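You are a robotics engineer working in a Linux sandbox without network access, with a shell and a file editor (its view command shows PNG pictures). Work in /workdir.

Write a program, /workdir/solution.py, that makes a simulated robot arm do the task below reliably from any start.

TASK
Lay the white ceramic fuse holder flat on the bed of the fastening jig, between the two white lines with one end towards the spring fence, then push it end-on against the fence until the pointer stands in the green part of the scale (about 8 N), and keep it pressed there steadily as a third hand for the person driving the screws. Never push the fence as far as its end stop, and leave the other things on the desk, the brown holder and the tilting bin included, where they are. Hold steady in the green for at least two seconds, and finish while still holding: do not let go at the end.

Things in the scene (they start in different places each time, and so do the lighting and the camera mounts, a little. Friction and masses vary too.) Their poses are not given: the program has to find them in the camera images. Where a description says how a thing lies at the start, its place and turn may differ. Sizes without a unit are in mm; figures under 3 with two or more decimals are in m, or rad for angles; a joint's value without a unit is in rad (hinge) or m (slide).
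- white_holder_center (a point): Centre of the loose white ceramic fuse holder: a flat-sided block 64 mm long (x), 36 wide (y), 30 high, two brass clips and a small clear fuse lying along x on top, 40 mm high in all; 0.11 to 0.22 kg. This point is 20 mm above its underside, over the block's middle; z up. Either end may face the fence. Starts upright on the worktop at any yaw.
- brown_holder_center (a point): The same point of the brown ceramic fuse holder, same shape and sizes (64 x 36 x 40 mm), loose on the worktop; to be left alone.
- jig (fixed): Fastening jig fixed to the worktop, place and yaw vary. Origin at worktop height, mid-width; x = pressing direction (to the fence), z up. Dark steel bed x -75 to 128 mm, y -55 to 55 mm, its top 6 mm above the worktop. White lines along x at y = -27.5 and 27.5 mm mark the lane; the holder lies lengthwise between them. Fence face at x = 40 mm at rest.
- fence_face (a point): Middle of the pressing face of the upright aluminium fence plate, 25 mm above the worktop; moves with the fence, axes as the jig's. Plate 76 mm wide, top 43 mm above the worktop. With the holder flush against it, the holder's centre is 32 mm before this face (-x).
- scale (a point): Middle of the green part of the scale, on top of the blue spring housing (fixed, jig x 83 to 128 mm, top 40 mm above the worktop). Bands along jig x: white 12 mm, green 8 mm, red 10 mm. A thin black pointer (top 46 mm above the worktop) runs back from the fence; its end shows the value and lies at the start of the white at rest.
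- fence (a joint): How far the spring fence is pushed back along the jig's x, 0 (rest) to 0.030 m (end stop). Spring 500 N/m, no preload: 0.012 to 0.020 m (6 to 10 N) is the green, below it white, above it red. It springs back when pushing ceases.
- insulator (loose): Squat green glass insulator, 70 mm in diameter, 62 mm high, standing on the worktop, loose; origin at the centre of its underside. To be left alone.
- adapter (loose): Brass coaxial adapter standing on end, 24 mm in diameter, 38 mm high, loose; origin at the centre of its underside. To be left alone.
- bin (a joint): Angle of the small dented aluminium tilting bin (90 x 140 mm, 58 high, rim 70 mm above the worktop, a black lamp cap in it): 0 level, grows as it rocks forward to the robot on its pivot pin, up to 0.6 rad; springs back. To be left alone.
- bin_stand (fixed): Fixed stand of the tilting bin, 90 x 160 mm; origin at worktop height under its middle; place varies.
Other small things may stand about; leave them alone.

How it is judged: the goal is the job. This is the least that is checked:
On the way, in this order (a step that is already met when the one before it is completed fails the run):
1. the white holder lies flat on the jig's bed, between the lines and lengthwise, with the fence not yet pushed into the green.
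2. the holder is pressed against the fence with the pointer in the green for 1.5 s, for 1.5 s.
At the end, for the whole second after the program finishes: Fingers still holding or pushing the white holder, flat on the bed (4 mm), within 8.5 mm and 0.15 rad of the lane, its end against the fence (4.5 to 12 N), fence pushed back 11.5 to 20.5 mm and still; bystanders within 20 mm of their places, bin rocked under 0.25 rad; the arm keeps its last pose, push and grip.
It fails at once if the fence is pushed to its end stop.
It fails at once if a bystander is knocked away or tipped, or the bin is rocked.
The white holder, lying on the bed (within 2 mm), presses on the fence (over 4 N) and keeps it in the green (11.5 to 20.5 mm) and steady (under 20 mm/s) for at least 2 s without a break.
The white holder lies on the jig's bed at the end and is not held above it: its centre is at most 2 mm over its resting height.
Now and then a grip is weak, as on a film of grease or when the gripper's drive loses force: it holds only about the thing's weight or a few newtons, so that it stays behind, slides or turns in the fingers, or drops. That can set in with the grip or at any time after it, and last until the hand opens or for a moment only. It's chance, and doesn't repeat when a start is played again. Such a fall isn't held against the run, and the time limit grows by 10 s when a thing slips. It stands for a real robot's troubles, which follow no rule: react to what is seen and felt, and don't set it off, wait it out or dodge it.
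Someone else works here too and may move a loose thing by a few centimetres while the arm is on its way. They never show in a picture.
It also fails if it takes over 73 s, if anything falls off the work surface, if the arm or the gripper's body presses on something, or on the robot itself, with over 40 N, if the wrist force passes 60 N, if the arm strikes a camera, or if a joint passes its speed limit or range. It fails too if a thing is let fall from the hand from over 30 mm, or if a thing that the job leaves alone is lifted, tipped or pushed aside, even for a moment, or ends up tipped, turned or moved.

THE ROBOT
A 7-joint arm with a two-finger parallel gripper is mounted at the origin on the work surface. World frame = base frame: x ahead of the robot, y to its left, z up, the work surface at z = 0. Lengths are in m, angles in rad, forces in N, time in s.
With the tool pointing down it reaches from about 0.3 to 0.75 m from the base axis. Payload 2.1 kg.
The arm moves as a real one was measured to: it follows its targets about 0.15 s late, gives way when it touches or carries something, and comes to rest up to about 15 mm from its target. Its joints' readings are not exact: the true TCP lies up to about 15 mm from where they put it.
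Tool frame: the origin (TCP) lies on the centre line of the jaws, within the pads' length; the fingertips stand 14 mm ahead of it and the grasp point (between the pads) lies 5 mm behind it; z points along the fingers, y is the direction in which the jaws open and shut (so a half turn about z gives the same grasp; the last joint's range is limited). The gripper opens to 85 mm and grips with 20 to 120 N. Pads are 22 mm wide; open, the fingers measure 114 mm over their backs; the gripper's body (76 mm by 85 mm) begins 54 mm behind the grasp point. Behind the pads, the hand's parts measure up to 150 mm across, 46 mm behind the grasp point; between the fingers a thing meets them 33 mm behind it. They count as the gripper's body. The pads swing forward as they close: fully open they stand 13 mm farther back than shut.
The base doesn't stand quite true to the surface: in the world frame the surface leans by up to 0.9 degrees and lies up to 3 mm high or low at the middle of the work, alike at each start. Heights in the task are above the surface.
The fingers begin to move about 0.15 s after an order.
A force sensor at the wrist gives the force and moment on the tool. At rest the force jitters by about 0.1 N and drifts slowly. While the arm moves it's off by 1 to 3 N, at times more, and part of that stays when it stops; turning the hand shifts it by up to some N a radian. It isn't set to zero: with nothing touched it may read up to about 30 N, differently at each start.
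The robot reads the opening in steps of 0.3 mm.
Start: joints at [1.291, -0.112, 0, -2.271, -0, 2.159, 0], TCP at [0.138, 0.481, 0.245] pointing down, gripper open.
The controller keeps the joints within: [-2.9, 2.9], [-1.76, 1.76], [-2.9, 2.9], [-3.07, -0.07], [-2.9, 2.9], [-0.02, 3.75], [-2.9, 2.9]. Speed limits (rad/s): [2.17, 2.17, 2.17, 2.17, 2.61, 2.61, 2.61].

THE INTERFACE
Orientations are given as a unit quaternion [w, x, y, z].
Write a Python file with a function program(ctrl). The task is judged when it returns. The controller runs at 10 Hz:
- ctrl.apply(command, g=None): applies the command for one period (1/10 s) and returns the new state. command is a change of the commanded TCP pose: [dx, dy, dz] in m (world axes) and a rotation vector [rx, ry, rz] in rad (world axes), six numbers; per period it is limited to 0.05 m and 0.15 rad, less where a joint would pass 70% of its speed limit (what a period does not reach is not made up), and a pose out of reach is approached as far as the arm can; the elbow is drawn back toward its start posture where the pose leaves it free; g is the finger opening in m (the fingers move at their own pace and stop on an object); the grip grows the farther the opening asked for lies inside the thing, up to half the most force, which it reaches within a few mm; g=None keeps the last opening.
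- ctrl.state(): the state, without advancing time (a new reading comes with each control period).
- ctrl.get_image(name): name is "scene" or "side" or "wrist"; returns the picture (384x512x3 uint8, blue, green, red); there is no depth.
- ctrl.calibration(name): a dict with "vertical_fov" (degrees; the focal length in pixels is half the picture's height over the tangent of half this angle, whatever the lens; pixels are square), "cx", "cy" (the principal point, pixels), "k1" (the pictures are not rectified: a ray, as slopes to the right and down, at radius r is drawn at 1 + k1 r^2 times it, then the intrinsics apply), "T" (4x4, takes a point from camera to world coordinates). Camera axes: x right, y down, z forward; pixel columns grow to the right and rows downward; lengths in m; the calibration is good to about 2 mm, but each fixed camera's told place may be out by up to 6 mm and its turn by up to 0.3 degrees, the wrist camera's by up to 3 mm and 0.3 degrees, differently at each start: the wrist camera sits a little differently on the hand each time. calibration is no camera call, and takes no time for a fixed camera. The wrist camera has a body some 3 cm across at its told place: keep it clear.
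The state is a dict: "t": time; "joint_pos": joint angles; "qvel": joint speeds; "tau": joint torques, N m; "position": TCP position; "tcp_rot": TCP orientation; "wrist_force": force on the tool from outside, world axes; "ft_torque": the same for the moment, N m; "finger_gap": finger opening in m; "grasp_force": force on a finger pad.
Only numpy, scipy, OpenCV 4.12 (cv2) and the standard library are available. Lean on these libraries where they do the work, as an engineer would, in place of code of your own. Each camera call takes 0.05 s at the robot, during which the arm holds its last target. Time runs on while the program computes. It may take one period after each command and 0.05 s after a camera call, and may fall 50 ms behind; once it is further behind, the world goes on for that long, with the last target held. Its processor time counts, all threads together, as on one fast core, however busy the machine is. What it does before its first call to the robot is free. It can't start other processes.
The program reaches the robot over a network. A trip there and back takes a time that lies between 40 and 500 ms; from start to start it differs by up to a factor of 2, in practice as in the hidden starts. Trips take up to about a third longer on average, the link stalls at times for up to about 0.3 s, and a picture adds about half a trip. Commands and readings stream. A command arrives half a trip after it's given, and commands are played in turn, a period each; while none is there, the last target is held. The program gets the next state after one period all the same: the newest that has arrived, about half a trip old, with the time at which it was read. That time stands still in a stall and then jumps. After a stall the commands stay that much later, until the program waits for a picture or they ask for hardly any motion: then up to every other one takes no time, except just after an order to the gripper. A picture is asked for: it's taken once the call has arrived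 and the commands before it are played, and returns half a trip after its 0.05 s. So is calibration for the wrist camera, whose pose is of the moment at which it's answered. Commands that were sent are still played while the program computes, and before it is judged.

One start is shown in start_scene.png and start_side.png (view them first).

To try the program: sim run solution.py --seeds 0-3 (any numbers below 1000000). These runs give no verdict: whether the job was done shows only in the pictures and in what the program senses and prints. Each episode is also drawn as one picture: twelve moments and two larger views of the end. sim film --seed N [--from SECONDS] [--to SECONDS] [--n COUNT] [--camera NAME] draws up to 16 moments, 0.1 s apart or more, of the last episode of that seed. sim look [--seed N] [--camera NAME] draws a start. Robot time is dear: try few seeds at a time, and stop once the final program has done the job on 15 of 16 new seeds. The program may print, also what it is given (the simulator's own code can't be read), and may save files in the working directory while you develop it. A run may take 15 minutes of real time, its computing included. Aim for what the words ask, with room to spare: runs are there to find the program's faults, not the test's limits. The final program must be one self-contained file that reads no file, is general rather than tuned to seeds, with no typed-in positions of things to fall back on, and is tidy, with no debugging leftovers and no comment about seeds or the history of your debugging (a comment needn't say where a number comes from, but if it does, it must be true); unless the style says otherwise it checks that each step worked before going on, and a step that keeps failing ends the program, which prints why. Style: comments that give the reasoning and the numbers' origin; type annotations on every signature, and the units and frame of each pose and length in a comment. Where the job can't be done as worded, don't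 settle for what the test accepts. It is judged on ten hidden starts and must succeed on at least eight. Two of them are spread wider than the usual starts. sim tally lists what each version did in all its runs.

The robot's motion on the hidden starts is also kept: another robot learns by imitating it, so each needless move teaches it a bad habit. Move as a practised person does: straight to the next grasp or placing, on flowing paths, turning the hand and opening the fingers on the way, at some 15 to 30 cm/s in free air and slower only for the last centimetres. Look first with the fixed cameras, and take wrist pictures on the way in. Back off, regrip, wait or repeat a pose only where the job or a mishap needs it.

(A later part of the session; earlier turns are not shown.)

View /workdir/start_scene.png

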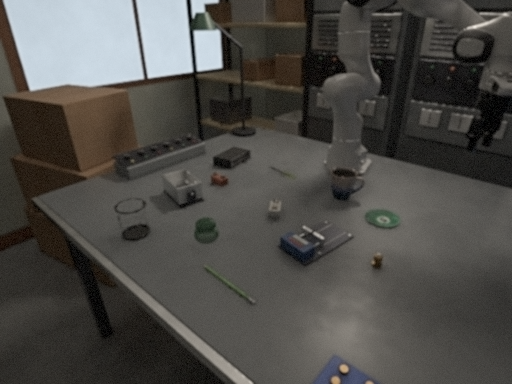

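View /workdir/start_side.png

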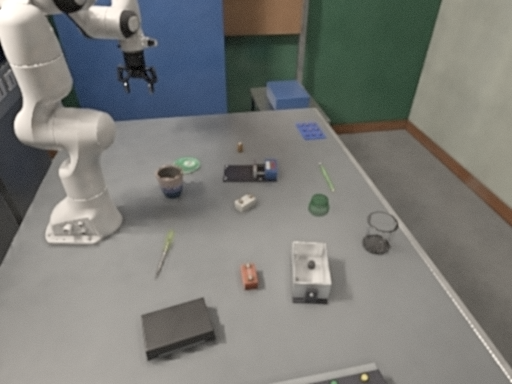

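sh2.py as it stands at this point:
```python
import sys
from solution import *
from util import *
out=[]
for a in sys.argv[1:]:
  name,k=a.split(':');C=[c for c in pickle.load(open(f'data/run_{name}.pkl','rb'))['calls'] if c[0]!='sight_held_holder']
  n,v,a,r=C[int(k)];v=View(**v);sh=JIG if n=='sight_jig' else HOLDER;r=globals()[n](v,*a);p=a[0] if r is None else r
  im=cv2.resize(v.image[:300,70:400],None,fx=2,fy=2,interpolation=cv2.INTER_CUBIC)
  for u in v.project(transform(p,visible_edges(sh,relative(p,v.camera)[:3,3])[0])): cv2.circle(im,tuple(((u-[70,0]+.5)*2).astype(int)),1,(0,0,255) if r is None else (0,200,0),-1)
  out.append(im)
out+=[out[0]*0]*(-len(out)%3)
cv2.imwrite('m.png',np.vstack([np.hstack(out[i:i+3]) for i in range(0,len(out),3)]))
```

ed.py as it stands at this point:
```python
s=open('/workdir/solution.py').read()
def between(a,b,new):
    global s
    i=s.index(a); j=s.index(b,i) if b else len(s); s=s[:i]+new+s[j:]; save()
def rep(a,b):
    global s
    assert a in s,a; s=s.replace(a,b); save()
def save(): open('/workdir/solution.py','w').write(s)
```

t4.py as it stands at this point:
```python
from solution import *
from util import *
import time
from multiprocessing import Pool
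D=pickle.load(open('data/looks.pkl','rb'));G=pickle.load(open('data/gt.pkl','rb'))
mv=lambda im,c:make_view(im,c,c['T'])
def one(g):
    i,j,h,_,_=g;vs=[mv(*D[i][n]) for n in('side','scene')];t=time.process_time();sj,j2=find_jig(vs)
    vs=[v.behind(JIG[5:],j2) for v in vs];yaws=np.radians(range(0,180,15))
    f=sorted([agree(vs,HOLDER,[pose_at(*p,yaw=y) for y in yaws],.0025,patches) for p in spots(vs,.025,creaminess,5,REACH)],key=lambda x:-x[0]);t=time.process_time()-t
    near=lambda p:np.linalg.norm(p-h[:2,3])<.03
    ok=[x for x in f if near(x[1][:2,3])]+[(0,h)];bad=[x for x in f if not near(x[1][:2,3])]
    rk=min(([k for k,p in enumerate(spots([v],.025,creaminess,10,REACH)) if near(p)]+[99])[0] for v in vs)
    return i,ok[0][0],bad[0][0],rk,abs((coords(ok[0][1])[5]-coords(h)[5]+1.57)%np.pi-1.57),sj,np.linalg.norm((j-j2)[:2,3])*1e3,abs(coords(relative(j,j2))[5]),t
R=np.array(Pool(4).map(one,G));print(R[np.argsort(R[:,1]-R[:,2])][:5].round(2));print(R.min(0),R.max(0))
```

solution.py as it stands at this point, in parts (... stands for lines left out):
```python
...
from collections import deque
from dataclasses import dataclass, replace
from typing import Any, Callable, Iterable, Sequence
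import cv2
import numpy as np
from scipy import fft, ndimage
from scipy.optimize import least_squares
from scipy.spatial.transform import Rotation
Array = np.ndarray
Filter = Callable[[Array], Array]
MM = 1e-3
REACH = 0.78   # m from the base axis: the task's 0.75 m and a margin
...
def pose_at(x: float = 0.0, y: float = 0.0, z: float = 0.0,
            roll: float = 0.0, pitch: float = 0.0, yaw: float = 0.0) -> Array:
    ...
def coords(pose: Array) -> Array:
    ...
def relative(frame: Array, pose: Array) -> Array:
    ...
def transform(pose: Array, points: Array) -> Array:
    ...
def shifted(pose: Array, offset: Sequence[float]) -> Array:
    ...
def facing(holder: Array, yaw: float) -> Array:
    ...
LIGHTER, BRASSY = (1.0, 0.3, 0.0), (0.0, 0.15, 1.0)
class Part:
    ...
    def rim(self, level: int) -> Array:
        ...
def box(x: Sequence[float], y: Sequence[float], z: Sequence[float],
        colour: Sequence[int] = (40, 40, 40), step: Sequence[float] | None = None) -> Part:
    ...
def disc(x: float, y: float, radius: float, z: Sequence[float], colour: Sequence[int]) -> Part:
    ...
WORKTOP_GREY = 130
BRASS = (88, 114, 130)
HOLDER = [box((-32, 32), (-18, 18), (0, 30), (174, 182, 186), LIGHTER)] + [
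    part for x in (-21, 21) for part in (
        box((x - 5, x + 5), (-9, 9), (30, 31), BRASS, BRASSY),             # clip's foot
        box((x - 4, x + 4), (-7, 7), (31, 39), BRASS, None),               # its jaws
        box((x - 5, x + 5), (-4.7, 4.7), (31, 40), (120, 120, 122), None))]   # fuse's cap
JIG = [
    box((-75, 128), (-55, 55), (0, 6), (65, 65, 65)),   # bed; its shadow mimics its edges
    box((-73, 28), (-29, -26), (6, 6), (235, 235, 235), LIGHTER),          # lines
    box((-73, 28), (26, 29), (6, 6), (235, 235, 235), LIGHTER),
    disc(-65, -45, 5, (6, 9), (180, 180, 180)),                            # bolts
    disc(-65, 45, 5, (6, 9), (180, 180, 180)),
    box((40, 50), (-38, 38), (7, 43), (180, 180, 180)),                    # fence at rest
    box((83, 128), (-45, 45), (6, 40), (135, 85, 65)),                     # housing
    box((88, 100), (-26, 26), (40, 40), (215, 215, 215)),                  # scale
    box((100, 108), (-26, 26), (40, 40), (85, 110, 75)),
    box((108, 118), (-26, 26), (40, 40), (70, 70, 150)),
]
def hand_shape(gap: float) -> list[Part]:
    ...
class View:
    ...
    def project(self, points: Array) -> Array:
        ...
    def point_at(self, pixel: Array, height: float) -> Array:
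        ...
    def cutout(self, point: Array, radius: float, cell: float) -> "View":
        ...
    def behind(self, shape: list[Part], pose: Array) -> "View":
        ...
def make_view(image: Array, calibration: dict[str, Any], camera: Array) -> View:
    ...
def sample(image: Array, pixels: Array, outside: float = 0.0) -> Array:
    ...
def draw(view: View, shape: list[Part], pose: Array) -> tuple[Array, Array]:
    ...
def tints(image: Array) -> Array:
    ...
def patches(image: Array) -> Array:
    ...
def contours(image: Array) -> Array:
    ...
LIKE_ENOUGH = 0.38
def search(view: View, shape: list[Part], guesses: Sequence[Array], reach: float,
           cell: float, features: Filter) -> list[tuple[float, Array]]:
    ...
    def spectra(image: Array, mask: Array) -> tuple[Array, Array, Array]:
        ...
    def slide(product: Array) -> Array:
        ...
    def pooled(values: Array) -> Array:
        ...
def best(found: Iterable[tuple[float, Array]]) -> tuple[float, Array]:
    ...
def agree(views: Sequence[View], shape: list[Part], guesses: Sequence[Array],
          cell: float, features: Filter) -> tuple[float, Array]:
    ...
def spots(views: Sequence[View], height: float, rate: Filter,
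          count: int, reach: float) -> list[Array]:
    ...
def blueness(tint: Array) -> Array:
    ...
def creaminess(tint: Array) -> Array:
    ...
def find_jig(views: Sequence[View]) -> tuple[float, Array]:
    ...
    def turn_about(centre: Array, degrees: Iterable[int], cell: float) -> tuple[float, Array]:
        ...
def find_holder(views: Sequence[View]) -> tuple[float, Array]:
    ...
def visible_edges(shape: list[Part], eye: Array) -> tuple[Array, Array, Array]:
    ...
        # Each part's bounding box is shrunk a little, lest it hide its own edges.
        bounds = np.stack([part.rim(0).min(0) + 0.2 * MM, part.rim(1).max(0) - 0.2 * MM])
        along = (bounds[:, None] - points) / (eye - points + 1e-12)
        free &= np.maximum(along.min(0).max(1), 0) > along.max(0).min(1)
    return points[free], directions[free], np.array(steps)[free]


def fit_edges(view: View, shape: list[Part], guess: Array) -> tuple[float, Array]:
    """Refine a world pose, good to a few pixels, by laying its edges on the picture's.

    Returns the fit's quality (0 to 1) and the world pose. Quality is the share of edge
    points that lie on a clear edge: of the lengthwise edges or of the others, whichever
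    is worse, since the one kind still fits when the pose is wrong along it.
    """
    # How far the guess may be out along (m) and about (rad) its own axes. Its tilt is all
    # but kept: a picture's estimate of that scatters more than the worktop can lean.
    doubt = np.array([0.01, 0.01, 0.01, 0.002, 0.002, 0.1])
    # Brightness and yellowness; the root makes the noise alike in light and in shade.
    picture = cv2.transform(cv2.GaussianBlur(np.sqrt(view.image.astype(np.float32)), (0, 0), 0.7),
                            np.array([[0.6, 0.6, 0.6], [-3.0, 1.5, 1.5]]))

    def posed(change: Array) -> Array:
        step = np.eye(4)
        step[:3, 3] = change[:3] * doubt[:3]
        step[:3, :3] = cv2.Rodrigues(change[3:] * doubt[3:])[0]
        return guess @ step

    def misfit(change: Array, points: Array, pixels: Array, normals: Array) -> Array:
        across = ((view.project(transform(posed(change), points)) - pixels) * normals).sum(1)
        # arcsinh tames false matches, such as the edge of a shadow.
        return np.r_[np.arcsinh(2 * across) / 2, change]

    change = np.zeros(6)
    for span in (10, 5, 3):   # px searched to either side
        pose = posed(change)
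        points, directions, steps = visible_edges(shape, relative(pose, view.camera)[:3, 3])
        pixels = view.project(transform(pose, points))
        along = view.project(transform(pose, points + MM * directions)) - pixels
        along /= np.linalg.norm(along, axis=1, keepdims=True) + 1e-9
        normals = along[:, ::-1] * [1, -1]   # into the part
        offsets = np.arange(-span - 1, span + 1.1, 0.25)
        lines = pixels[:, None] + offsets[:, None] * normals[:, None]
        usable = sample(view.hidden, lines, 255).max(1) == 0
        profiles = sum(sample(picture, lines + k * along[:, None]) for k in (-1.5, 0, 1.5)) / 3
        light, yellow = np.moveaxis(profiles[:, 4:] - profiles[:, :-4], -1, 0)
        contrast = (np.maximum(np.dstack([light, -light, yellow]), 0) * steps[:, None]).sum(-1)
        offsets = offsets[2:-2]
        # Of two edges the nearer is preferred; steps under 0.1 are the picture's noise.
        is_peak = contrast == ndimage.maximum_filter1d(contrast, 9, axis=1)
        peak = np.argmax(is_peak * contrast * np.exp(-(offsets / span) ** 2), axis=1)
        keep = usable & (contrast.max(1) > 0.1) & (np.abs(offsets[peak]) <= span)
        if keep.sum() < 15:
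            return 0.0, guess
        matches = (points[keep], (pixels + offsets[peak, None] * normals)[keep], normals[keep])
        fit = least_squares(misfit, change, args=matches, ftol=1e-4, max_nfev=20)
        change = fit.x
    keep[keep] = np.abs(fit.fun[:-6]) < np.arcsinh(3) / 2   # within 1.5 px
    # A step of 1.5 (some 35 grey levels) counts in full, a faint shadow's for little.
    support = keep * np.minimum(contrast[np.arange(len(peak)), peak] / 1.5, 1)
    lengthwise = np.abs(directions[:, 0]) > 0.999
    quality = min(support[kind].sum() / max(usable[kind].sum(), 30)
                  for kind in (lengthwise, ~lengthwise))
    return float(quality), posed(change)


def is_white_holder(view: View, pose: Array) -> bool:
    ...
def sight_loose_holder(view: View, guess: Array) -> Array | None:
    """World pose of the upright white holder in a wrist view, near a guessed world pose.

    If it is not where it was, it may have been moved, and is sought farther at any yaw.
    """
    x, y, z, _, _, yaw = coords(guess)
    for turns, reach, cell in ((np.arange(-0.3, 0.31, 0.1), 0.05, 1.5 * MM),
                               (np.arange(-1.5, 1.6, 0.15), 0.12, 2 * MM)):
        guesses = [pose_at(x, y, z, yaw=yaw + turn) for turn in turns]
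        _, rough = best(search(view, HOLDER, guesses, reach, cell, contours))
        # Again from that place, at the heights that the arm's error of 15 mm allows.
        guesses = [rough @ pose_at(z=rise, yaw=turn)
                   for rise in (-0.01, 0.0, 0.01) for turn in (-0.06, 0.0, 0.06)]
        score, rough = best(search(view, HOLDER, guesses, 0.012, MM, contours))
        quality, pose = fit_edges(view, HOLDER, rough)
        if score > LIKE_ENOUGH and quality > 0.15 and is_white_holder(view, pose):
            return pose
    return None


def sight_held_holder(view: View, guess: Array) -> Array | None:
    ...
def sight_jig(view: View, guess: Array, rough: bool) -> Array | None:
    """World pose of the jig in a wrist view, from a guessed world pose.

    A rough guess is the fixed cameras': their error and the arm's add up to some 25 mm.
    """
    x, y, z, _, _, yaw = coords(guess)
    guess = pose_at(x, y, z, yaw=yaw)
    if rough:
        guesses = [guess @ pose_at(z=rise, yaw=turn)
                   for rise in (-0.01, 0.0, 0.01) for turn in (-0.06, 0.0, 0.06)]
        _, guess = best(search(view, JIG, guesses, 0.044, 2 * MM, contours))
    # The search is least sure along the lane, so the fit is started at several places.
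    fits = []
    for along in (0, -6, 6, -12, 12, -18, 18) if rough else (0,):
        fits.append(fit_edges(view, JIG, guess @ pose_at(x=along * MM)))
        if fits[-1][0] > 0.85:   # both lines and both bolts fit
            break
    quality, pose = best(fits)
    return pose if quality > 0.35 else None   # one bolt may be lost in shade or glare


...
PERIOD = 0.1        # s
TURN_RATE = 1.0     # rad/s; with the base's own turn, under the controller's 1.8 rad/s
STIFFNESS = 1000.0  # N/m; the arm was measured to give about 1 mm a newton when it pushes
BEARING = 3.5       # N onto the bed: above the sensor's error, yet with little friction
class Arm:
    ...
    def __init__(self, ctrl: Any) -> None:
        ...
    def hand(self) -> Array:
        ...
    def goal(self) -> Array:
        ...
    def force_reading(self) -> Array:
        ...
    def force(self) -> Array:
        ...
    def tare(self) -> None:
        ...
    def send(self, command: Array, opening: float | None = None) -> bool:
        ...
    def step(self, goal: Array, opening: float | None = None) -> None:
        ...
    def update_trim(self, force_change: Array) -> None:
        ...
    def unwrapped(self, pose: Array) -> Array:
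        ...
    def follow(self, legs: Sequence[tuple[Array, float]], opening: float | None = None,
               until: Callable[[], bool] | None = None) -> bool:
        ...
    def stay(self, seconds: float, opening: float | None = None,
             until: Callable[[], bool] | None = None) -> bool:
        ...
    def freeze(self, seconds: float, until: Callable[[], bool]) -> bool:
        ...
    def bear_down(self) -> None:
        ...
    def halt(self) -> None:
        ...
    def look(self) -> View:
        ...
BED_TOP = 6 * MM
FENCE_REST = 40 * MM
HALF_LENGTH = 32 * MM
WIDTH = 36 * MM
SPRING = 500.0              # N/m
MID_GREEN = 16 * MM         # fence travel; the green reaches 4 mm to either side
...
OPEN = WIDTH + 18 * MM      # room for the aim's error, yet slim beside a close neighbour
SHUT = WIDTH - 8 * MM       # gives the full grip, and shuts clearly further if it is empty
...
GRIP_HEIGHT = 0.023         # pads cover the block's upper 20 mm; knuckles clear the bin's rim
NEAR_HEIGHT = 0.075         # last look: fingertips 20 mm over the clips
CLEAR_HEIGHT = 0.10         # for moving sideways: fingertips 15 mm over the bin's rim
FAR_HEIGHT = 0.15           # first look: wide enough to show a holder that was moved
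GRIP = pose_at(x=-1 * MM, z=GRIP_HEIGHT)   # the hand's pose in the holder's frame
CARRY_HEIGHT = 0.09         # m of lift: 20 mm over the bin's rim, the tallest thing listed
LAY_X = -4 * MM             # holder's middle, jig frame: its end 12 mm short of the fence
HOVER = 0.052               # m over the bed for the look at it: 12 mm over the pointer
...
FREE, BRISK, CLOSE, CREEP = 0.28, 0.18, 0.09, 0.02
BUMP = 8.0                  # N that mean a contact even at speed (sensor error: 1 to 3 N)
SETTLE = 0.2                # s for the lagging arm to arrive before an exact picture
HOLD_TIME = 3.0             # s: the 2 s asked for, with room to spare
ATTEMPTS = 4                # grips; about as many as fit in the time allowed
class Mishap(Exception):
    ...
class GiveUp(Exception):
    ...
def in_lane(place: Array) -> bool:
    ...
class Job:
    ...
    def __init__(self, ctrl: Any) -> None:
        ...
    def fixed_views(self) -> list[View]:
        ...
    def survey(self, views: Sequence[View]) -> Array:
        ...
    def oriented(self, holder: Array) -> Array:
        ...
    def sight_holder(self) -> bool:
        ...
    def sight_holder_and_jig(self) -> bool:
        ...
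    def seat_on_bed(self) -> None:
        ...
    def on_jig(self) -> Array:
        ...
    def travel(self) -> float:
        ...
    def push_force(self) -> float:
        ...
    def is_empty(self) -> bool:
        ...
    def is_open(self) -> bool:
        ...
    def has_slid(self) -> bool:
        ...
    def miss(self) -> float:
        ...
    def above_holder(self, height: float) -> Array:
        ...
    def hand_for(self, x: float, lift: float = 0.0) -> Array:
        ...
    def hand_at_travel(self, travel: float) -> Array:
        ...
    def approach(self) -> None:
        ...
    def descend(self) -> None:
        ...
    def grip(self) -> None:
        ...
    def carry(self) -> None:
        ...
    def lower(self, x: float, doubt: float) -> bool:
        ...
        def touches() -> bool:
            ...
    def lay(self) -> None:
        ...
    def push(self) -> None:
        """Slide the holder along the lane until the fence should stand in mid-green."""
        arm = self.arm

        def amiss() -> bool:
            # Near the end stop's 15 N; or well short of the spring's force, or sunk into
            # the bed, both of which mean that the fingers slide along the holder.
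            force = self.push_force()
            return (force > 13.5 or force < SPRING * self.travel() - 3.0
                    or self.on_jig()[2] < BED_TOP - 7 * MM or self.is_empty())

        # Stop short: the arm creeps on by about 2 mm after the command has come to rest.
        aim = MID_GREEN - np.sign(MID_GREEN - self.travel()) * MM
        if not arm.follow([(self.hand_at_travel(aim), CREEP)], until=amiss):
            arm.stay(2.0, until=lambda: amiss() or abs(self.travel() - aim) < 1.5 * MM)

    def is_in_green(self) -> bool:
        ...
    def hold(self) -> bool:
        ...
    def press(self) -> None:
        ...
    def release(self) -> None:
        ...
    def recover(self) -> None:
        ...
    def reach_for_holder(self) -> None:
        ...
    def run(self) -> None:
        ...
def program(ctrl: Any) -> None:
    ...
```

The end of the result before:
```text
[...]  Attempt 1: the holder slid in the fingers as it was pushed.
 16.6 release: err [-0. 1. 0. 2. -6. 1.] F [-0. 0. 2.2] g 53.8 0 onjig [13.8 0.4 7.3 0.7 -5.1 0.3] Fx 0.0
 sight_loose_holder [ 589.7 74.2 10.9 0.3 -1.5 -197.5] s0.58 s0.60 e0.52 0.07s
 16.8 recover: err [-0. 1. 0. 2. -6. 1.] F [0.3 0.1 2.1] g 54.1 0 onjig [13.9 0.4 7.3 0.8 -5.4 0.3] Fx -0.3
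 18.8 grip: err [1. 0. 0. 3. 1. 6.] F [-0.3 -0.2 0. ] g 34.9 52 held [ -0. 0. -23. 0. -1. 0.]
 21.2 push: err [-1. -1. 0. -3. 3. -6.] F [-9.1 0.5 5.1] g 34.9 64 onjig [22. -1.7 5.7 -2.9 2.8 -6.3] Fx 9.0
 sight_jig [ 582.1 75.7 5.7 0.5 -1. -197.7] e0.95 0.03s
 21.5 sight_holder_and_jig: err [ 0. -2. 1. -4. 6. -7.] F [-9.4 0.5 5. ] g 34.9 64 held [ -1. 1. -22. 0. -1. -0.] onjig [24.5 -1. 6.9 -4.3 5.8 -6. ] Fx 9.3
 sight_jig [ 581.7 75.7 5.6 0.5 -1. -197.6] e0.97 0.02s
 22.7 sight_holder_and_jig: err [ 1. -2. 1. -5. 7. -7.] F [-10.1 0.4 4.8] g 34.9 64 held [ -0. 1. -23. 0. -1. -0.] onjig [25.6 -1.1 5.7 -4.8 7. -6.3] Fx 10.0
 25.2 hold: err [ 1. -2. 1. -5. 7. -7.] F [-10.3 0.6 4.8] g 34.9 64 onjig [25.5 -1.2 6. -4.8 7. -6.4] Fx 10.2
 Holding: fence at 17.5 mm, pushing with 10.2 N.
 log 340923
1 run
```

```bash
cd /workdir; export OPENBLAS_NUM_THREADS=1; python3 sh2.py 336932:2 336932:4 361205:2 361205:4 340923:1 340923:4
```

View /workdir/m.png

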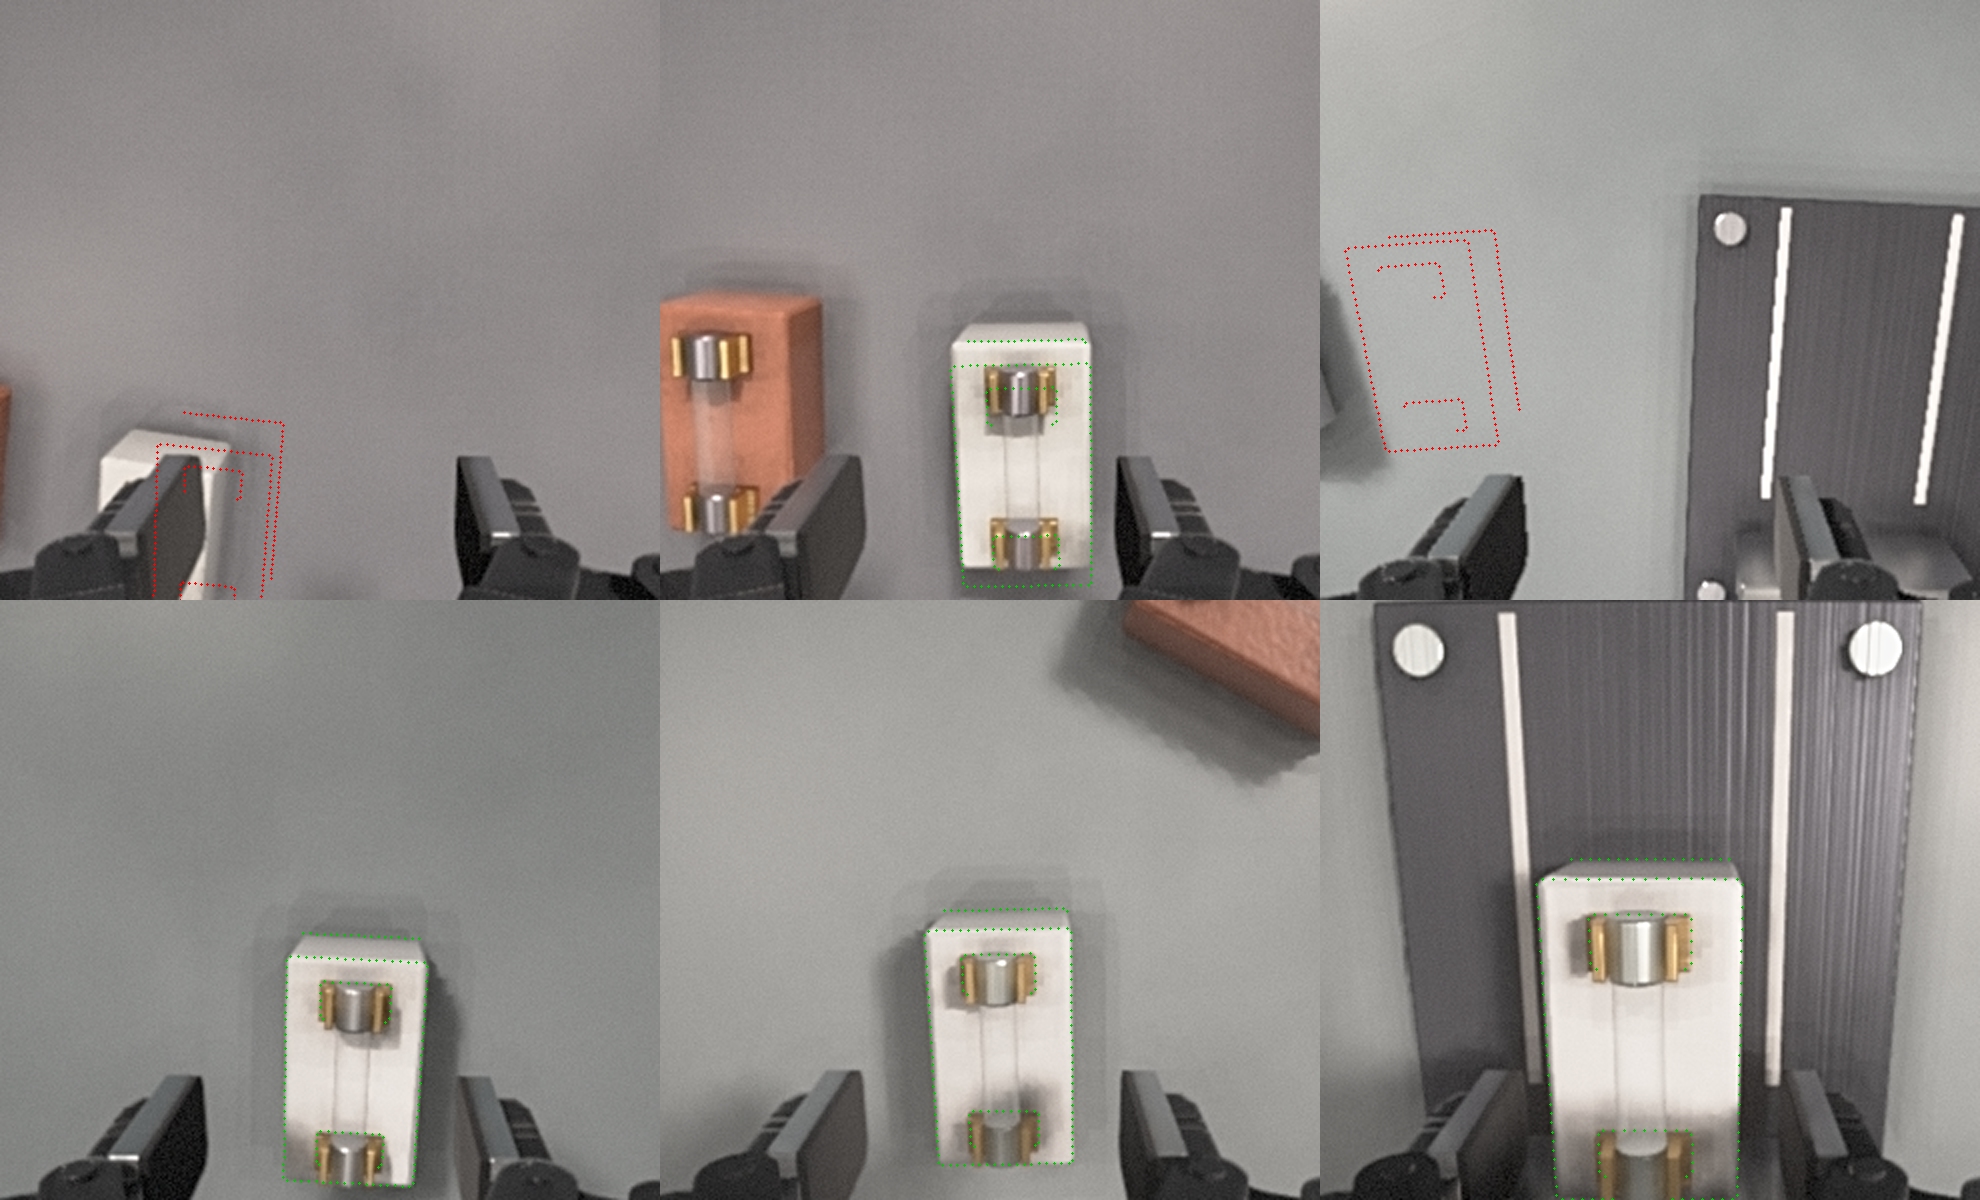

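```bash
cd /workdir; export OPENBLAS_NUM_THREADS=1; python3 - <<'E'
from ed import *
rep("guess: Array) -> tuple[float, Array]:\n    \"\"\"Refine a world pose, good to a few pixels,","guess: Array, slack: int) -> tuple[float, Array]:\n    \"\"\"Refine a world pose, good to slack (px),")
rep("(10, 5, 3)","(slack, 4, 3)"); rep("pose_at(x=along * MM))","pose_at(x=along * MM), 10)")
rep("quality, pose = fit_edges(view, HOLDER, rough)","quality, pose = best(fit_edges(view, HOLDER, rough, slack) for slack in (4, 10))")
rep("self.travel()) * MM\n","self.travel()) * 1.5 * MM\n")
rep("creeps on by about 2 mm","creeps on by 2 to 3 mm")
E
python3 t6.py | grep loose | sed 's/moved.*//' | python3 -c "
import sys,re
for l in sys.stdin: print('None' if 'None' in l else max(map(float,re.findall(r'\[([^\]]*)\]',l)[-1].split())),end=' ')"; echo; python3 t4.py; python3 -m pyflakes solution.py 2>&1 | head; awk 'length>100' solution.py; sed -n '1,/^class Arm/p' solution.py
```

```text
0.64 0.52 0.67 0.5 0.78 0.66 None 0.81 0.23 0.69 0.47 0.59 0.37 0.54 0.59 0.47 0.59 0.53 0.41 0.75 0.64 0.74 0.63 0.61 0.53 0.38 0.63 0.53 0.75 0.48 0.73 0.59 None 0.77 0.57 0.7 0.44 0.77 0.66 0.61 0.55 0.74 0.65 0.64 0.49 
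[[24.    0.46  0.31  1.    0.    0.61  0.04  0.    0.59]
 [45.    0.5   0.35  0.    0.    0.72  0.01  0.    0.55]
 [69.    0.56  0.37  0.    0.    0.71  0.03  0.    0.56]
 [ 3.    0.52  0.33  0.    0.    0.54  0.03  0.    0.6 ]
 [37.    0.52  0.32  0.    0.    0.59  1.38  0.    0.6 ]]
[-1.      0.4585  0.2444  0.      0.      0.5251  0.0049  0.      0.5337] [69.      0.7368  0.3945  2.      0.2618  0.7162  3.1382  0.0524  0.6439]
"""Lay the white fuse holder in the jig's lane and hold it against the spring fence.

The fixed cameras find jig and holder; wrist pictures on the way in correct for the
arm's inexact readings. The holder is gripped across its width, set down by touch and
pushed in the same grip. While it is pushed the hand hides the scale from the wrist
camera, so the fence's travel is taken from where the holder lies on the bed (both are
seen in one picture) and is checked against the spring's force.

Units are m, rad, N and s unless a name or a comment says mm or px. A pose is a 4x4
matrix from the thing's own frame to the world frame, unless another frame is named.
The holder's frame lies in the middle of its underside, x lengthwise, z up. The hand's
frame is the tool frame turned over about x, so that its z points up like the others'.
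"""

from collections import deque
from dataclasses import dataclass, replace
from typing import Any, Callable, Iterable, Sequence

import cv2
import numpy as np
from scipy import fft, ndimage
from scipy.optimize import least_squares
from scipy.spatial.transform import Rotation

Array = np.ndarray
Filter = Callable[[Array], Array]
MM = 1e-3
REACH = 0.78   # m from the base axis: the task's 0.75 m and a margin

# Processor time of all threads counts as robot time, and the pictures are small.
cv2.setNumThreads(1)


# ----------------------------------------------------------------------------- poses

def pose_at(x: float = 0.0, y: float = 0.0, z: float = 0.0,
            roll: float = 0.0, pitch: float = 0.0, yaw: float = 0.0) -> Array:
    """Pose from a place (m) and turns (rad) about the parent frame's x, y and z."""
    pose = np.eye(4)
    pose[:3, :3] = Rotation.from_euler("xyz", [roll, pitch, yaw]).as_matrix()
    pose[:3, 3] = x, y, z
    return pose


def coords(pose: Array) -> Array:
    """The six numbers (m, rad, parent frame) from which pose_at makes this pose."""
    return np.r_[pose[:3, 3], Rotation.from_matrix(pose[:3, :3]).as_euler("xyz")]


def relative(frame: Array, pose: Array) -> Array:
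    """A world pose expressed in another frame, itself given as a world pose."""
    return np.linalg.solve(frame, pose)


def transform(pose: Array, points: Array) -> Array:
    """Points (m) from a pose's own frame to its parent frame."""
    return points @ pose[:3, :3].T + pose[:3, 3]


def shifted(pose: Array, offset: Sequence[float]) -> Array:
    """A pose moved by an offset (m) along its parent frame's axes."""
    moved = pose.copy()
    moved[:3, 3] += offset
    return moved


def facing(holder: Array, yaw: float) -> Array:
    """Of the holder's two equal world poses, the one with x nearer to a world yaw."""
    ahead = holder[0, 0] * np.cos(yaw) + holder[1, 0] * np.sin(yaw)
    return holder if ahead >= 0 else holder @ pose_at(yaw=np.pi)


# ---------------------------------------------------------------------------- shapes

# How much it speaks for a part's edge that the picture is lighter, darker or yellower
# inside it than outside.
LIGHTER, BRASSY = (1.0, 0.3, 0.0), (0.0, 0.15, 1.0)


@dataclass
class Part:
    """An upright convex prism, in the frame of the thing that it belongs to."""

    outline: Array           # (n, 2) corners, anticlockwise, m
    heights: Array           # bottom and top, m
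    colour: Sequence[int]    # blue, green, red of its top beside a worktop of WORKTOP_GREY
    step: Sequence[float] | None   # how its edges show; None if they are no good to measure by

    def rim(self, level: int) -> Array:
        """Corners (m, the thing's frame) of the bottom (0) or the top (1)."""
        return np.c_[self.outline, np.full(len(self.outline), self.heights[level])]


def box(x: Sequence[float], y: Sequence[float], z: Sequence[float],
        colour: Sequence[int] = (40, 40, 40), step: Sequence[float] | None = None) -> Part:
    """A box from its ranges in mm, in the thing's frame."""
    (x0, x1), (y0, y1) = sorted(x), sorted(y)
    outline = np.array([[x0, y0], [x1, y0], [x1, y1], [x0, y1]])
    return Part(outline * MM, np.array(z) * MM, colour, step)


def disc(x: float, y: float, radius: float, z: Sequence[float], colour: Sequence[int]) -> Part:
    """A light upright cylinder from sizes in mm, in the thing's frame."""
    angles = np.linspace(0, 2 * np.pi, 32, endpoint=False)
    outline = np.c_[x + radius * np.cos(angles), y + radius * np.sin(angles)]
    return Part(outline * MM, np.array(z) * MM, colour, LIGHTER)


# Sizes are the task's where it gives them. The others (clips, bolts, the lines' length
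# and width, the widths of housing and scale) and the colours were read off wrist
# pictures. Parts are listed from the bottom up, the order in which they are drawn.
WORKTOP_GREY = 130
BRASS = (88, 114, 130)
HOLDER = [box((-32, 32), (-18, 18), (0, 30), (174, 182, 186), LIGHTER)] + [
    part for x in (-21, 21) for part in (
        box((x - 5, x + 5), (-9, 9), (30, 31), BRASS, BRASSY),             # clip's foot
        box((x - 4, x + 4), (-7, 7), (31, 39), BRASS, None),               # its jaws
        box((x - 5, x + 5), (-4.7, 4.7), (31, 40), (120, 120, 122), None))]   # fuse's cap
JIG = [
    box((-75, 128), (-55, 55), (0, 6), (65, 65, 65)),   # bed; its shadow mimics its edges
    box((-73, 28), (-29, -26), (6, 6), (235, 235, 235), LIGHTER),          # lines
    box((-73, 28), (26, 29), (6, 6), (235, 235, 235), LIGHTER),
    disc(-65, -45, 5, (6, 9), (180, 180, 180)),                            # bolts
    disc(-65, 45, 5, (6, 9), (180, 180, 180)),
    box((40, 50), (-38, 38), (7, 43), (180, 180, 180)),                    # fence at rest
    box((83, 128), (-45, 45), (6, 40), (135, 85, 65)),                     # housing
    box((88, 100), (-26, 26), (40, 40), (215, 215, 215)),                  # scale
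    box((100, 108), (-26, 26), (40, 40), (85, 110, 75)),
    box((108, 118), (-26, 26), (40, 40), (70, 70, 150)),
]


def hand_shape(gap: float) -> list[Part]:
    """Boxes (hand frame) that cover what the wrist camera sees of the hand; gap in m."""
    inner = gap / MM / 2 + 4   # leaves the edges of a gripped holder in sight
    parts = [box((-14, 14), (-80, 80), (70, 90))]                                   # palm
    for side in (-1, 1):
        parts += [box((-9, 9), (side * inner, side * (inner + 10)), (-13, 25)),     # pad
                  box((-9, 9), (side * inner, side * 80), (22, 45)),                # links
                  box((-16, 16), (side * (inner - 11), side * 80), (45, 70))]
    return parts


# -------------------------------------------------------------------------- pictures

@dataclass
class View:
    """A picture with the camera that took it."""

    image: Array      # blue, green, red
    focal: float      # px
    centre: Array     # principal point, px
    k1: float
    camera: Array     # world pose
    hidden: Array     # non-zero where the hand, or what it holds, is in the way

    def project(self, points: Array) -> Array:
        """Pixels (column, row) of world points (m)."""
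        local = (points - self.camera[:3, 3]) @ self.camera[:3, :3]
        # The lens formula folds back far outside the picture, hence the limit.
        slope = np.clip(local[..., :2] / np.maximum(local[..., 2:], MM), -2.0, 2.0)
        bend = 1 + self.k1 * (slope ** 2).sum(-1, keepdims=True)
        return slope * bend * self.focal + self.centre

    def point_at(self, pixel: Array, height: float) -> Array:
        """The world point (m) at a world height (m) that a pixel shows."""
        drawn = (pixel - self.centre) / self.focal
        slope = cv2.undistortPoints(drawn[None, None], np.eye(3), np.array([self.k1, 0, 0, 0]))
        ray = self.camera[:3, :3] @ np.r_[slope.ravel(), 1.0]
        return self.camera[:3, 3] + ray * (height - self.camera[2, 3]) / ray[2]

    def cutout(self, point: Array, radius: float, cell: float) -> "View":
        """The picture within a radius (m) of a world point (m), at cell m a pixel."""
        depth = (point - self.camera[:3, 3]) @ self.camera[:3, 2]
        zoom, half = depth / self.focal / cell, int(radius / cell)
        warp = np.c_[zoom * np.eye(2), half - zoom * self.project(point)]
        size = (2 * half + 1, 2 * half + 1)
        source = cv2.GaussianBlur(self.image, (0, 0), 0.8 / zoom) if zoom < 1 else self.image
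        return replace(
            self, focal=self.focal * zoom, centre=warp @ np.r_[self.centre, 1.0],
            image=cv2.warpAffine(source, warp, size, borderMode=cv2.BORDER_REPLICATE),
            hidden=cv2.warpAffine(self.hidden, warp, size, borderValue=255))

    def behind(self, shape: list[Part], pose: Array) -> "View":
        """This view with all that a shape at a world pose covers marked as hidden."""
        cover = cv2.dilate(draw(self, shape, pose)[1], np.ones((5, 5), np.uint8))
        return replace(self, hidden=self.hidden | cover)


def make_view(image: Array, calibration: dict[str, Any], camera: Array) -> View:
    """A view from a picture, its camera's calibration and that camera's world pose."""
    focal = image.shape[0] / 2 / np.tan(np.radians(calibration["vertical_fov"]) / 2)
    return View(image, focal, np.array([calibration["cx"], calibration["cy"]]),
                calibration["k1"], camera, np.zeros(image.shape[:2], np.uint8))


def sample(image: Array, pixels: Array, outside: float = 0.0) -> Array:
    """A picture's values at an (n, m, 2) array of pixels."""
    return cv2.remap(image, pixels.astype(np.float32), None, cv2.INTER_LINEAR,
                     borderValue=(outside,) * 3)


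def draw(view: View, shape: list[Part], pose: Array) -> tuple[Array, Array]:
    """How a shape at a world pose would look on a plain worktop, and what it covers."""
    image = np.full(view.image.shape, WORKTOP_GREY, np.uint8)
    cover = np.zeros(view.image.shape[:2], np.uint8)
    for part in shape:
        rims = view.project(transform(pose, np.stack([part.rim(0), part.rim(1)])))
        low, top = np.rint(rims * 16).astype(np.int32)   # 4 bits finer than a pixel
        # The light comes from above: sides are drawn at 0.7 of the top's brightness.
        faces = [(np.array([low[i - 1], low[i], top[i], top[i - 1]]), 0.7)
                 for i in range(len(top))] + [(top, 1.0)]
        for corners, shade in faces:
            if cv2.contourArea(corners, oriented=True) < 0:   # turned to the camera
                colour = [shade * value for value in part.colour]
                cv2.fillConvexPoly(image, corners, colour, cv2.LINE_8, 4)
                cv2.fillConvexPoly(cover, corners, 255, cv2.LINE_8, 4)
    return image, cover


def tints(image: Array) -> Array:
    """Brightness, redness and yellowness as logarithms: lighting only adds to them.

    The two hues count threefold, since shadows and glare mostly upset brightness.
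    """
    mix = np.array([[1 / 3, 1 / 3, 1 / 3], [0, -3, 3], [-3, 1.5, 1.5]])
    return cv2.transform(np.log(image.astype(np.float32) + 20), mix)


def patches(image: Array) -> Array:
    """Tints against the worktop's, cut off below it so that shadows do not count."""
    tint = tints(image)
    tint -= np.median(tint[::3, ::3], axis=(0, 1))
    tint[..., 0] = np.clip(tint[..., 0], -0.05, 0.4)
    return tint


def contours(image: Array) -> Array:
    """Edge strength without sign, since glare turns the dark bed light, and the hues."""
    tint = tints(image)
    slope = cv2.magnitude(cv2.Sobel(tint[..., 0], -1, 1, 0), cv2.Sobel(tint[..., 0], -1, 0, 1))
    tint[..., 0] = np.sqrt(slope)
    return tint


# In sample pictures from the fixed cameras, jig and holder scored over 0.45 and other
# things up to 0.4. The best always wins; this only tells whether there is any.
LIKE_ENOUGH = 0.38


def search(view: View, shape: list[Part], guesses: Sequence[Array], reach: float,
           cell: float, features: Filter) -> list[tuple[float, Array]]:
    """Slide a drawing of each guess (world poses close together) over the picture.

    It is slid up to reach (m) in steps of cell (m). Returns for each guess the best
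    likeness and the world pose that has it. Likeness (at most 1) is the concordance of
    the features, the mean of brightness and hue. Unlike cv2.matchTemplate's correlation
    it minds strength, which tells brass or brown from cream, and skips hidden pixels.
    """
    corners = np.vstack([transform(guess, shape[0].rim(1)) for guess in guesses])
    middle = corners.mean(0)
    cut = view.cutout(middle, np.linalg.norm(corners - middle, axis=1).max() + 0.02 + reach, cell)
    size = (fft.next_fast_len(len(cut.image), real=True),) * 2
    shifts = np.arange(-int(reach / cell), int(reach / cell) + 1)

    def spectra(image: Array, mask: Array) -> tuple[Array, Array, Array]:
        """Spectra of a mask, of the features within it and of their squares."""
        values = np.moveaxis(features(image), -1, 0) * mask
        spectrum = fft.rfft2(np.concatenate([mask[None], values, values ** 2]), size)
        return spectrum[:1], spectrum[1:4], spectrum[4:]

    def slide(product: Array) -> Array:
        """The sums at every shift that a product of two spectra stands for."""
        return fft.irfft2(product, size)[:, shifts[:, None], shifts]

    def pooled(values: Array) -> Array:
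        """Brightness, and the two hues taken together."""
        return np.stack([values[0], values[1] + values[2]])

    free, seen, seen_squared = spectra(cut.image, cut.hidden == 0)
    found = []
    for guess in guesses:
        image, cover = draw(cut, shape, guess)
        # A narrow border of worktop makes the outline count, but not the neighbours.
        inside = cv2.dilate(cover, np.ones((7, 7), np.uint8)) > 0
        mask, drawn, drawn_squared = map(
            np.conj, spectra(cv2.GaussianBlur(image, (0, 0), 1.0), inside))
        count = np.maximum(slide(free * mask)[0], 1)
        sum_seen, sum_drawn = slide(seen * mask), slide(free * drawn)
        shared = slide(pooled(seen * drawn)) - pooled(sum_seen * sum_drawn) / count
        total = (slide(pooled(seen_squared * mask + free * drawn_squared))
                 - pooled(sum_seen ** 2 + sum_drawn ** 2) / count)
        # The added 1 keeps a scrap of a few pixels from matching by chance.
        _, score, _, peak = cv2.minMaxLoc((2 * shared / (total + 1)).mean(0))
        pose = guess.copy()
        pose[:3, 3] = cut.point_at(cut.project(guess[:3, 3]) + shifts[list(peak)], guess[2, 3])
        found.append((score, pose))
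    return found


def best(found: Iterable[tuple[float, Array]]) -> tuple[float, Array]:
    """The (score, pose) with the highest score."""
    return max(found, key=lambda item: item[0], default=(0.0, np.eye(4)))


def agree(views: Sequence[View], shape: list[Part], guesses: Sequence[Array],
          cell: float, features: Filter) -> tuple[float, Array]:
    """Likeness and world pose of the guess that suits the fixed views best; cell in m."""
    results = []
    for found in zip(*(search(view, shape, guesses, 0.021, cell, features) for view in views)):
        # Squares, so that a clear view outweighs one that is blocked or dazzled.
        weights = np.maximum([score for score, _ in found], 0.01) ** 2
        poses = [pose for _, pose in found]   # all turned alike, so they can be averaged
        results.append((np.sqrt(weights.mean()), np.average(poses, axis=0, weights=weights)))
    return best(results)


def spots(views: Sequence[View], height: float, rate: Filter,
          count: int, reach: float) -> list[Array]:
    """World (x, y) in m of each view's best-rated patches of colour at a height (m).

    They lie ahead of the robot, no farther than reach (m) from its base.
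    """
    x, y = np.meshgrid(np.arange(0.0, 1.0, 5 * MM), np.arange(-0.8, 0.8, 5 * MM))
    in_reach = (np.hypot(x, y) > 0.28) & (np.hypot(x, y) < reach) & (x > 0.15)
    places: list[Array] = []
    for view in views:
        pixels = view.project(np.dstack([x, y, np.full_like(x, height)]))
        plan = sample(view.image, pixels, WORKTOP_GREY)
        # The median over 15 cm is the bare worktop in the light that falls there.
        rating = rate(tints(plan) - tints(cv2.medianBlur(plan, 31)))
        # Band-pass: patches a few cm across count, wide ones and long borders do not.
        rating = cv2.GaussianBlur(rating, (0, 0), 2.5) - cv2.GaussianBlur(rating, (0, 0), 10)
        usable = in_reach & (sample(view.hidden, pixels, 255) == 0)
        peaks = np.flatnonzero((rating == ndimage.maximum_filter(rating, 11)) & usable)
        for peak in peaks[np.argsort(-rating.flat[peaks])][:count]:
            place = np.array([x.flat[peak], y.flat[peak]])
            if all(np.linalg.norm(place - other) > 0.02 for other in places):
                places.append(place)
    return places


def blueness(tint: Array) -> Array:
    """Rates tints for the spring housing: blue, with the scale on it filled in."""
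    blue = np.clip(-tint[..., 2], 0.0, 1.0)
    return cv2.blur(cv2.morphologyEx(blue, cv2.MORPH_CLOSE, np.ones((9, 9))), (13, 13))


def creaminess(tint: Array) -> Array:
    """Rates tints for the white holder: light, a little yellow, neither red nor green."""
    light, red, yellow = np.moveaxis(tint, -1, 0)
    # In the fixed cameras' pictures its yellowness is 0.05 to 0.4, its redness 0.6 of that.
    too_vivid = np.maximum(yellow - 0.4, 0) + np.maximum(np.abs(red - 0.6 * yellow) - 0.1, 0)
    return np.maximum(np.clip(light, -0.2, 0.1) + np.minimum(yellow, 0.2) - 2 * too_vivid, 0)


def find_jig(views: Sequence[View]) -> tuple[float, Array]:
    """Likeness and world pose of the jig in the fixed views, tried round blue spots."""
    housing = pose_at(x=0.1055)   # middle of the spring housing, jig frame

    def turn_about(centre: Array, degrees: Iterable[int], cell: float) -> tuple[float, Array]:
        guesses = [centre @ pose_at(yaw=np.radians(turn)) @ np.linalg.inv(housing)
                   for turn in degrees]
        return agree(views, JIG, guesses, cell, contours)

    _, rough = best(turn_about(pose_at(*place), range(0, 360, 20), 5 * MM)
                    for place in spots(views, 0.03, blueness, 2, REACH + 0.09))
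    return turn_about(rough @ housing, range(-15, 16, 3), 3 * MM)


def find_holder(views: Sequence[View]) -> tuple[float, Array]:
    """Likeness and world pose of the white holder in the fixed views, tried at cream spots."""
    yaws = np.radians(range(0, 180, 15))
    return best(
        agree(views, HOLDER, [pose_at(*place, yaw=yaw) for yaw in yaws], 2.5 * MM, patches)
        for place in spots(views, 0.025, creaminess, 5, REACH))


def visible_edges(shape: list[Part], eye: Array) -> tuple[Array, Array, Array]:
    """Points (m) every 2 mm on the edges in sight of an eye (m), in the shape's frame.

    With them come the edges' directions (the part lies to the left) and the parts' steps.
    """
    points, directions, steps = [], [], []
    for part in (part for part in shape if part.step is not None):
        # The foot of a part under 10 mm high can't be told from its top edge.
        for rim in map(part.rim, (0, 1) if np.ptp(part.heights) > 0.01 else (1,)):
            for start, span in zip(rim, np.roll(rim, -1, axis=0) - rim):
                count = max(1, int(np.linalg.norm(span) / (2 * MM)))
                points.append(start + np.outer((np.arange(count) + 0.5) / count, span))
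                directions += [span / np.linalg.norm(span)] * count
                steps += [part.step] * count
    points, directions = np.vstack(points), np.vstack(directions)
    free = np.ones(len(points), bool)
    for part in (part for part in shape if np.ptp(part.heights) > MM):
        # Each part's bounding box is shrunk a little, lest it hide its own edges.
        bounds = np.stack([part.rim(0).min(0) + 0.2 * MM, part.rim(1).max(0) - 0.2 * MM])
        along = (bounds[:, None] - points) / (eye - points + 1e-12)
        free &= np.maximum(along.min(0).max(1), 0) > along.max(0).min(1)
    return points[free], directions[free], np.array(steps)[free]


def fit_edges(view: View, shape: list[Part], guess: Array, slack: int) -> tuple[float, Array]:
    """Refine a world pose, good to slack (px), by laying its edges on the picture's.

    Returns the fit's quality (0 to 1) and the world pose. Quality is the share of edge
    points that lie on a clear edge: of the lengthwise edges or of the others, whichever
    is worse, since the one kind still fits when the pose is wrong along it.
    """
    # How far the guess may be out along (m) and about (rad) its own axes. Its tilt is all
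    # but kept: a picture's estimate of that scatters more than the worktop can lean.
    doubt = np.array([0.01, 0.01, 0.01, 0.002, 0.002, 0.1])
    # Brightness and yellowness; the root makes the noise alike in light and in shade.
    picture = cv2.transform(cv2.GaussianBlur(np.sqrt(view.image.astype(np.float32)), (0, 0), 0.7),
                            np.array([[0.6, 0.6, 0.6], [-3.0, 1.5, 1.5]]))

    def posed(change: Array) -> Array:
        step = np.eye(4)
        step[:3, 3] = change[:3] * doubt[:3]
        step[:3, :3] = cv2.Rodrigues(change[3:] * doubt[3:])[0]
        return guess @ step

    def misfit(change: Array, points: Array, pixels: Array, normals: Array) -> Array:
        across = ((view.project(transform(posed(change), points)) - pixels) * normals).sum(1)
        # arcsinh tames false matches, such as the edge of a shadow.
        return np.r_[np.arcsinh(2 * across) / 2, change]

    change = np.zeros(6)
    for span in (slack, 4, 3):   # px searched to either side
        pose = posed(change)
        points, directions, steps = visible_edges(shape, relative(pose, view.camera)[:3, 3])
        pixels = view.project(transform(pose, points))
        along = view.project(transform(pose, points + MM * directions)) - pixels
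        along /= np.linalg.norm(along, axis=1, keepdims=True) + 1e-9
        normals = along[:, ::-1] * [1, -1]   # into the part
        offsets = np.arange(-span - 1, span + 1.1, 0.25)
        lines = pixels[:, None] + offsets[:, None] * normals[:, None]
        usable = sample(view.hidden, lines, 255).max(1) == 0
        profiles = sum(sample(picture, lines + k * along[:, None]) for k in (-1.5, 0, 1.5)) / 3
        light, yellow = np.moveaxis(profiles[:, 4:] - profiles[:, :-4], -1, 0)
        contrast = (np.maximum(np.dstack([light, -light, yellow]), 0) * steps[:, None]).sum(-1)
        offsets = offsets[2:-2]
        # Of two edges the nearer is preferred; steps under 0.1 are the picture's noise.
        is_peak = contrast == ndimage.maximum_filter1d(contrast, 9, axis=1)
        peak = np.argmax(is_peak * contrast * np.exp(-(offsets / span) ** 2), axis=1)
        keep = usable & (contrast.max(1) > 0.1) & (np.abs(offsets[peak]) <= span)
        if keep.sum() < 15:
            return 0.0, guess
        matches = (points[keep], (pixels + offsets[peak, None] * normals)[keep], normals[keep])
        fit = least_squares(misfit, change, args=matches, ftol=1e-4, max_nfev=20)
        change = fit.x
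    keep[keep] = np.abs(fit.fun[:-6]) < np.arcsinh(3) / 2   # within 1.5 px
    # A step of 1.5 (some 35 grey levels) counts in full, a faint shadow's for little.
    support = keep * np.minimum(contrast[np.arange(len(peak)), peak] / 1.5, 1)
    lengthwise = np.abs(directions[:, 0]) > 0.999
    quality = min(support[kind].sum() / max(usable[kind].sum(), 30)
                  for kind in (lengthwise, ~lengthwise))
    return float(quality), posed(change)


def is_white_holder(view: View, pose: Array) -> bool:
    """Whether a wrist view shows a white top and brass jaws at a holder's world pose."""
    shoulders = [[x, y, 30] for x in (-8, 8) for y in (-12, 12)]   # mm, holder frame
    jaws = [[x, y, 33] for x in (-21, 21) for y in (-7, 7)]
    pixels = view.project(transform(pose, np.array([shoulders, jaws]) * MM))
    top, brass = tints(sample(cv2.blur(view.image, (3, 3)), pixels))
    _, red, yellow = np.median(top, axis=0)
    brass = brass[sample(view.hidden, pixels, 255)[1] == 0]   # a finger may hide a clip
    # Measured yellowness: brass about 1, white ceramic under 0.4. Brown is far redder.
    return bool(abs(red) < 0.5 and abs(yellow) < 0.6
                and len(brass) >= 2 and brass[:, 2].min() > yellow + 0.2)


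def sight_loose_holder(view: View, guess: Array) -> Array | None:
    """World pose of the upright white holder in a wrist view, near a guessed world pose.

    If it is not where it was, it may have been moved, and is sought farther at any yaw.
    """
    x, y, z, _, _, yaw = coords(guess)
    for turns, reach, cell in ((np.arange(-0.3, 0.31, 0.1), 0.05, 1.5 * MM),
                               (np.arange(-1.5, 1.6, 0.15), 0.12, 2 * MM)):
        guesses = [pose_at(x, y, z, yaw=yaw + turn) for turn in turns]
        _, rough = best(search(view, HOLDER, guesses, reach, cell, contours))
        # Again from that place, at the heights that the arm's error of 15 mm allows.
        guesses = [rough @ pose_at(z=rise, yaw=turn)
                   for rise in (-0.01, 0.0, 0.01) for turn in (-0.06, 0.0, 0.06)]
        score, rough = best(search(view, HOLDER, guesses, 0.012, MM, contours))
        quality, pose = best(fit_edges(view, HOLDER, rough, slack) for slack in (4, 10))
        if score > LIKE_ENOUGH and quality > 0.15 and is_white_holder(view, pose):
            return pose
    return None


def sight_held_holder(view: View, guess: Array) -> Array | None:
    """World pose of the holder in the fingers, from the world pose that it should have.

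    The hand's shadows spoil its edges, but not the hue of its clips. They give its place;
    its turn is kept. Had it pitched in the pads, that would show as a wrong height.
    """
    _, red, yellow = np.moveaxis(tints(cv2.GaussianBlur(view.image, (0, 0), 0.8)), -1, 0)
    # It can only have slid in the plane between the pads.
    _, between_pads = draw(view, [box((-65, 50), (-14, 14), (10, 45))], guess)
    brass = (yellow > 0.6) & (yellow > 1.3 * red) & (between_pads > 0)
    # Closing along the rows joins each clip's two jaws across the fuse's cap.
    clips = cv2.morphologyEx(cv2.medianBlur(brass.astype(np.uint8), 3), cv2.MORPH_CLOSE,
                             np.ones((1, 41), np.uint8))
    blobs = cv2.connectedComponentsWithStats(clips)[2][1:]
    blobs = blobs[blobs[:, cv2.CC_STAT_AREA] > 150]   # px; a whole clip has over 1000
    if len(blobs) != 2:
        return None
    # A blob's top row is the camera-side edge of a clip's foot; it comes first for -x.
    left, top, width = blobs[np.argsort(blobs[:, cv2.CC_STAT_TOP]), :3].T
    pixels = np.c_[left + width / 2, top] - 0.5
    feet = transform(guess, np.array([[-26, 0, 30.5], [16, 0, 30.5]]) * MM)
    fit = least_squares(lambda shift: (view.project(feet + shift) - pixels).ravel(),
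                        np.zeros(3), x_scale=MM)
    return shifted(guess, fit.x) if np.abs(fit.fun).max() < 4 else None


def sight_jig(view: View, guess: Array, rough: bool) -> Array | None:
    """World pose of the jig in a wrist view, from a guessed world pose.

    A rough guess is the fixed cameras': their error and the arm's add up to some 25 mm.
    """
    x, y, z, _, _, yaw = coords(guess)
    guess = pose_at(x, y, z, yaw=yaw)
    if rough:
        guesses = [guess @ pose_at(z=rise, yaw=turn)
                   for rise in (-0.01, 0.0, 0.01) for turn in (-0.06, 0.0, 0.06)]
        _, guess = best(search(view, JIG, guesses, 0.044, 2 * MM, contours))
    # The search is least sure along the lane, so the fit is started at several places.
    fits = []
    for along in (0, -6, 6, -12, 12, -18, 18) if rough else (0,):
        fits.append(fit_edges(view, JIG, guess @ pose_at(x=along * MM), 10))
        if fits[-1][0] > 0.85:   # both lines and both bolts fit
            break
    quality, pose = best(fits)
    return pose if quality > 0.35 else None   # one bolt may be lost in shade or glare


# ------------------------------------------------------------------------------- arm

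PERIOD = 0.1        # s
TURN_RATE = 1.0     # rad/s; with the base's own turn, under the controller's 1.8 rad/s
STIFFNESS = 1000.0  # N/m; the arm was measured to give about 1 mm a newton when it pushes
BEARING = 3.5       # N onto the bed: above the sensor's error, yet with little friction


class Arm:
```

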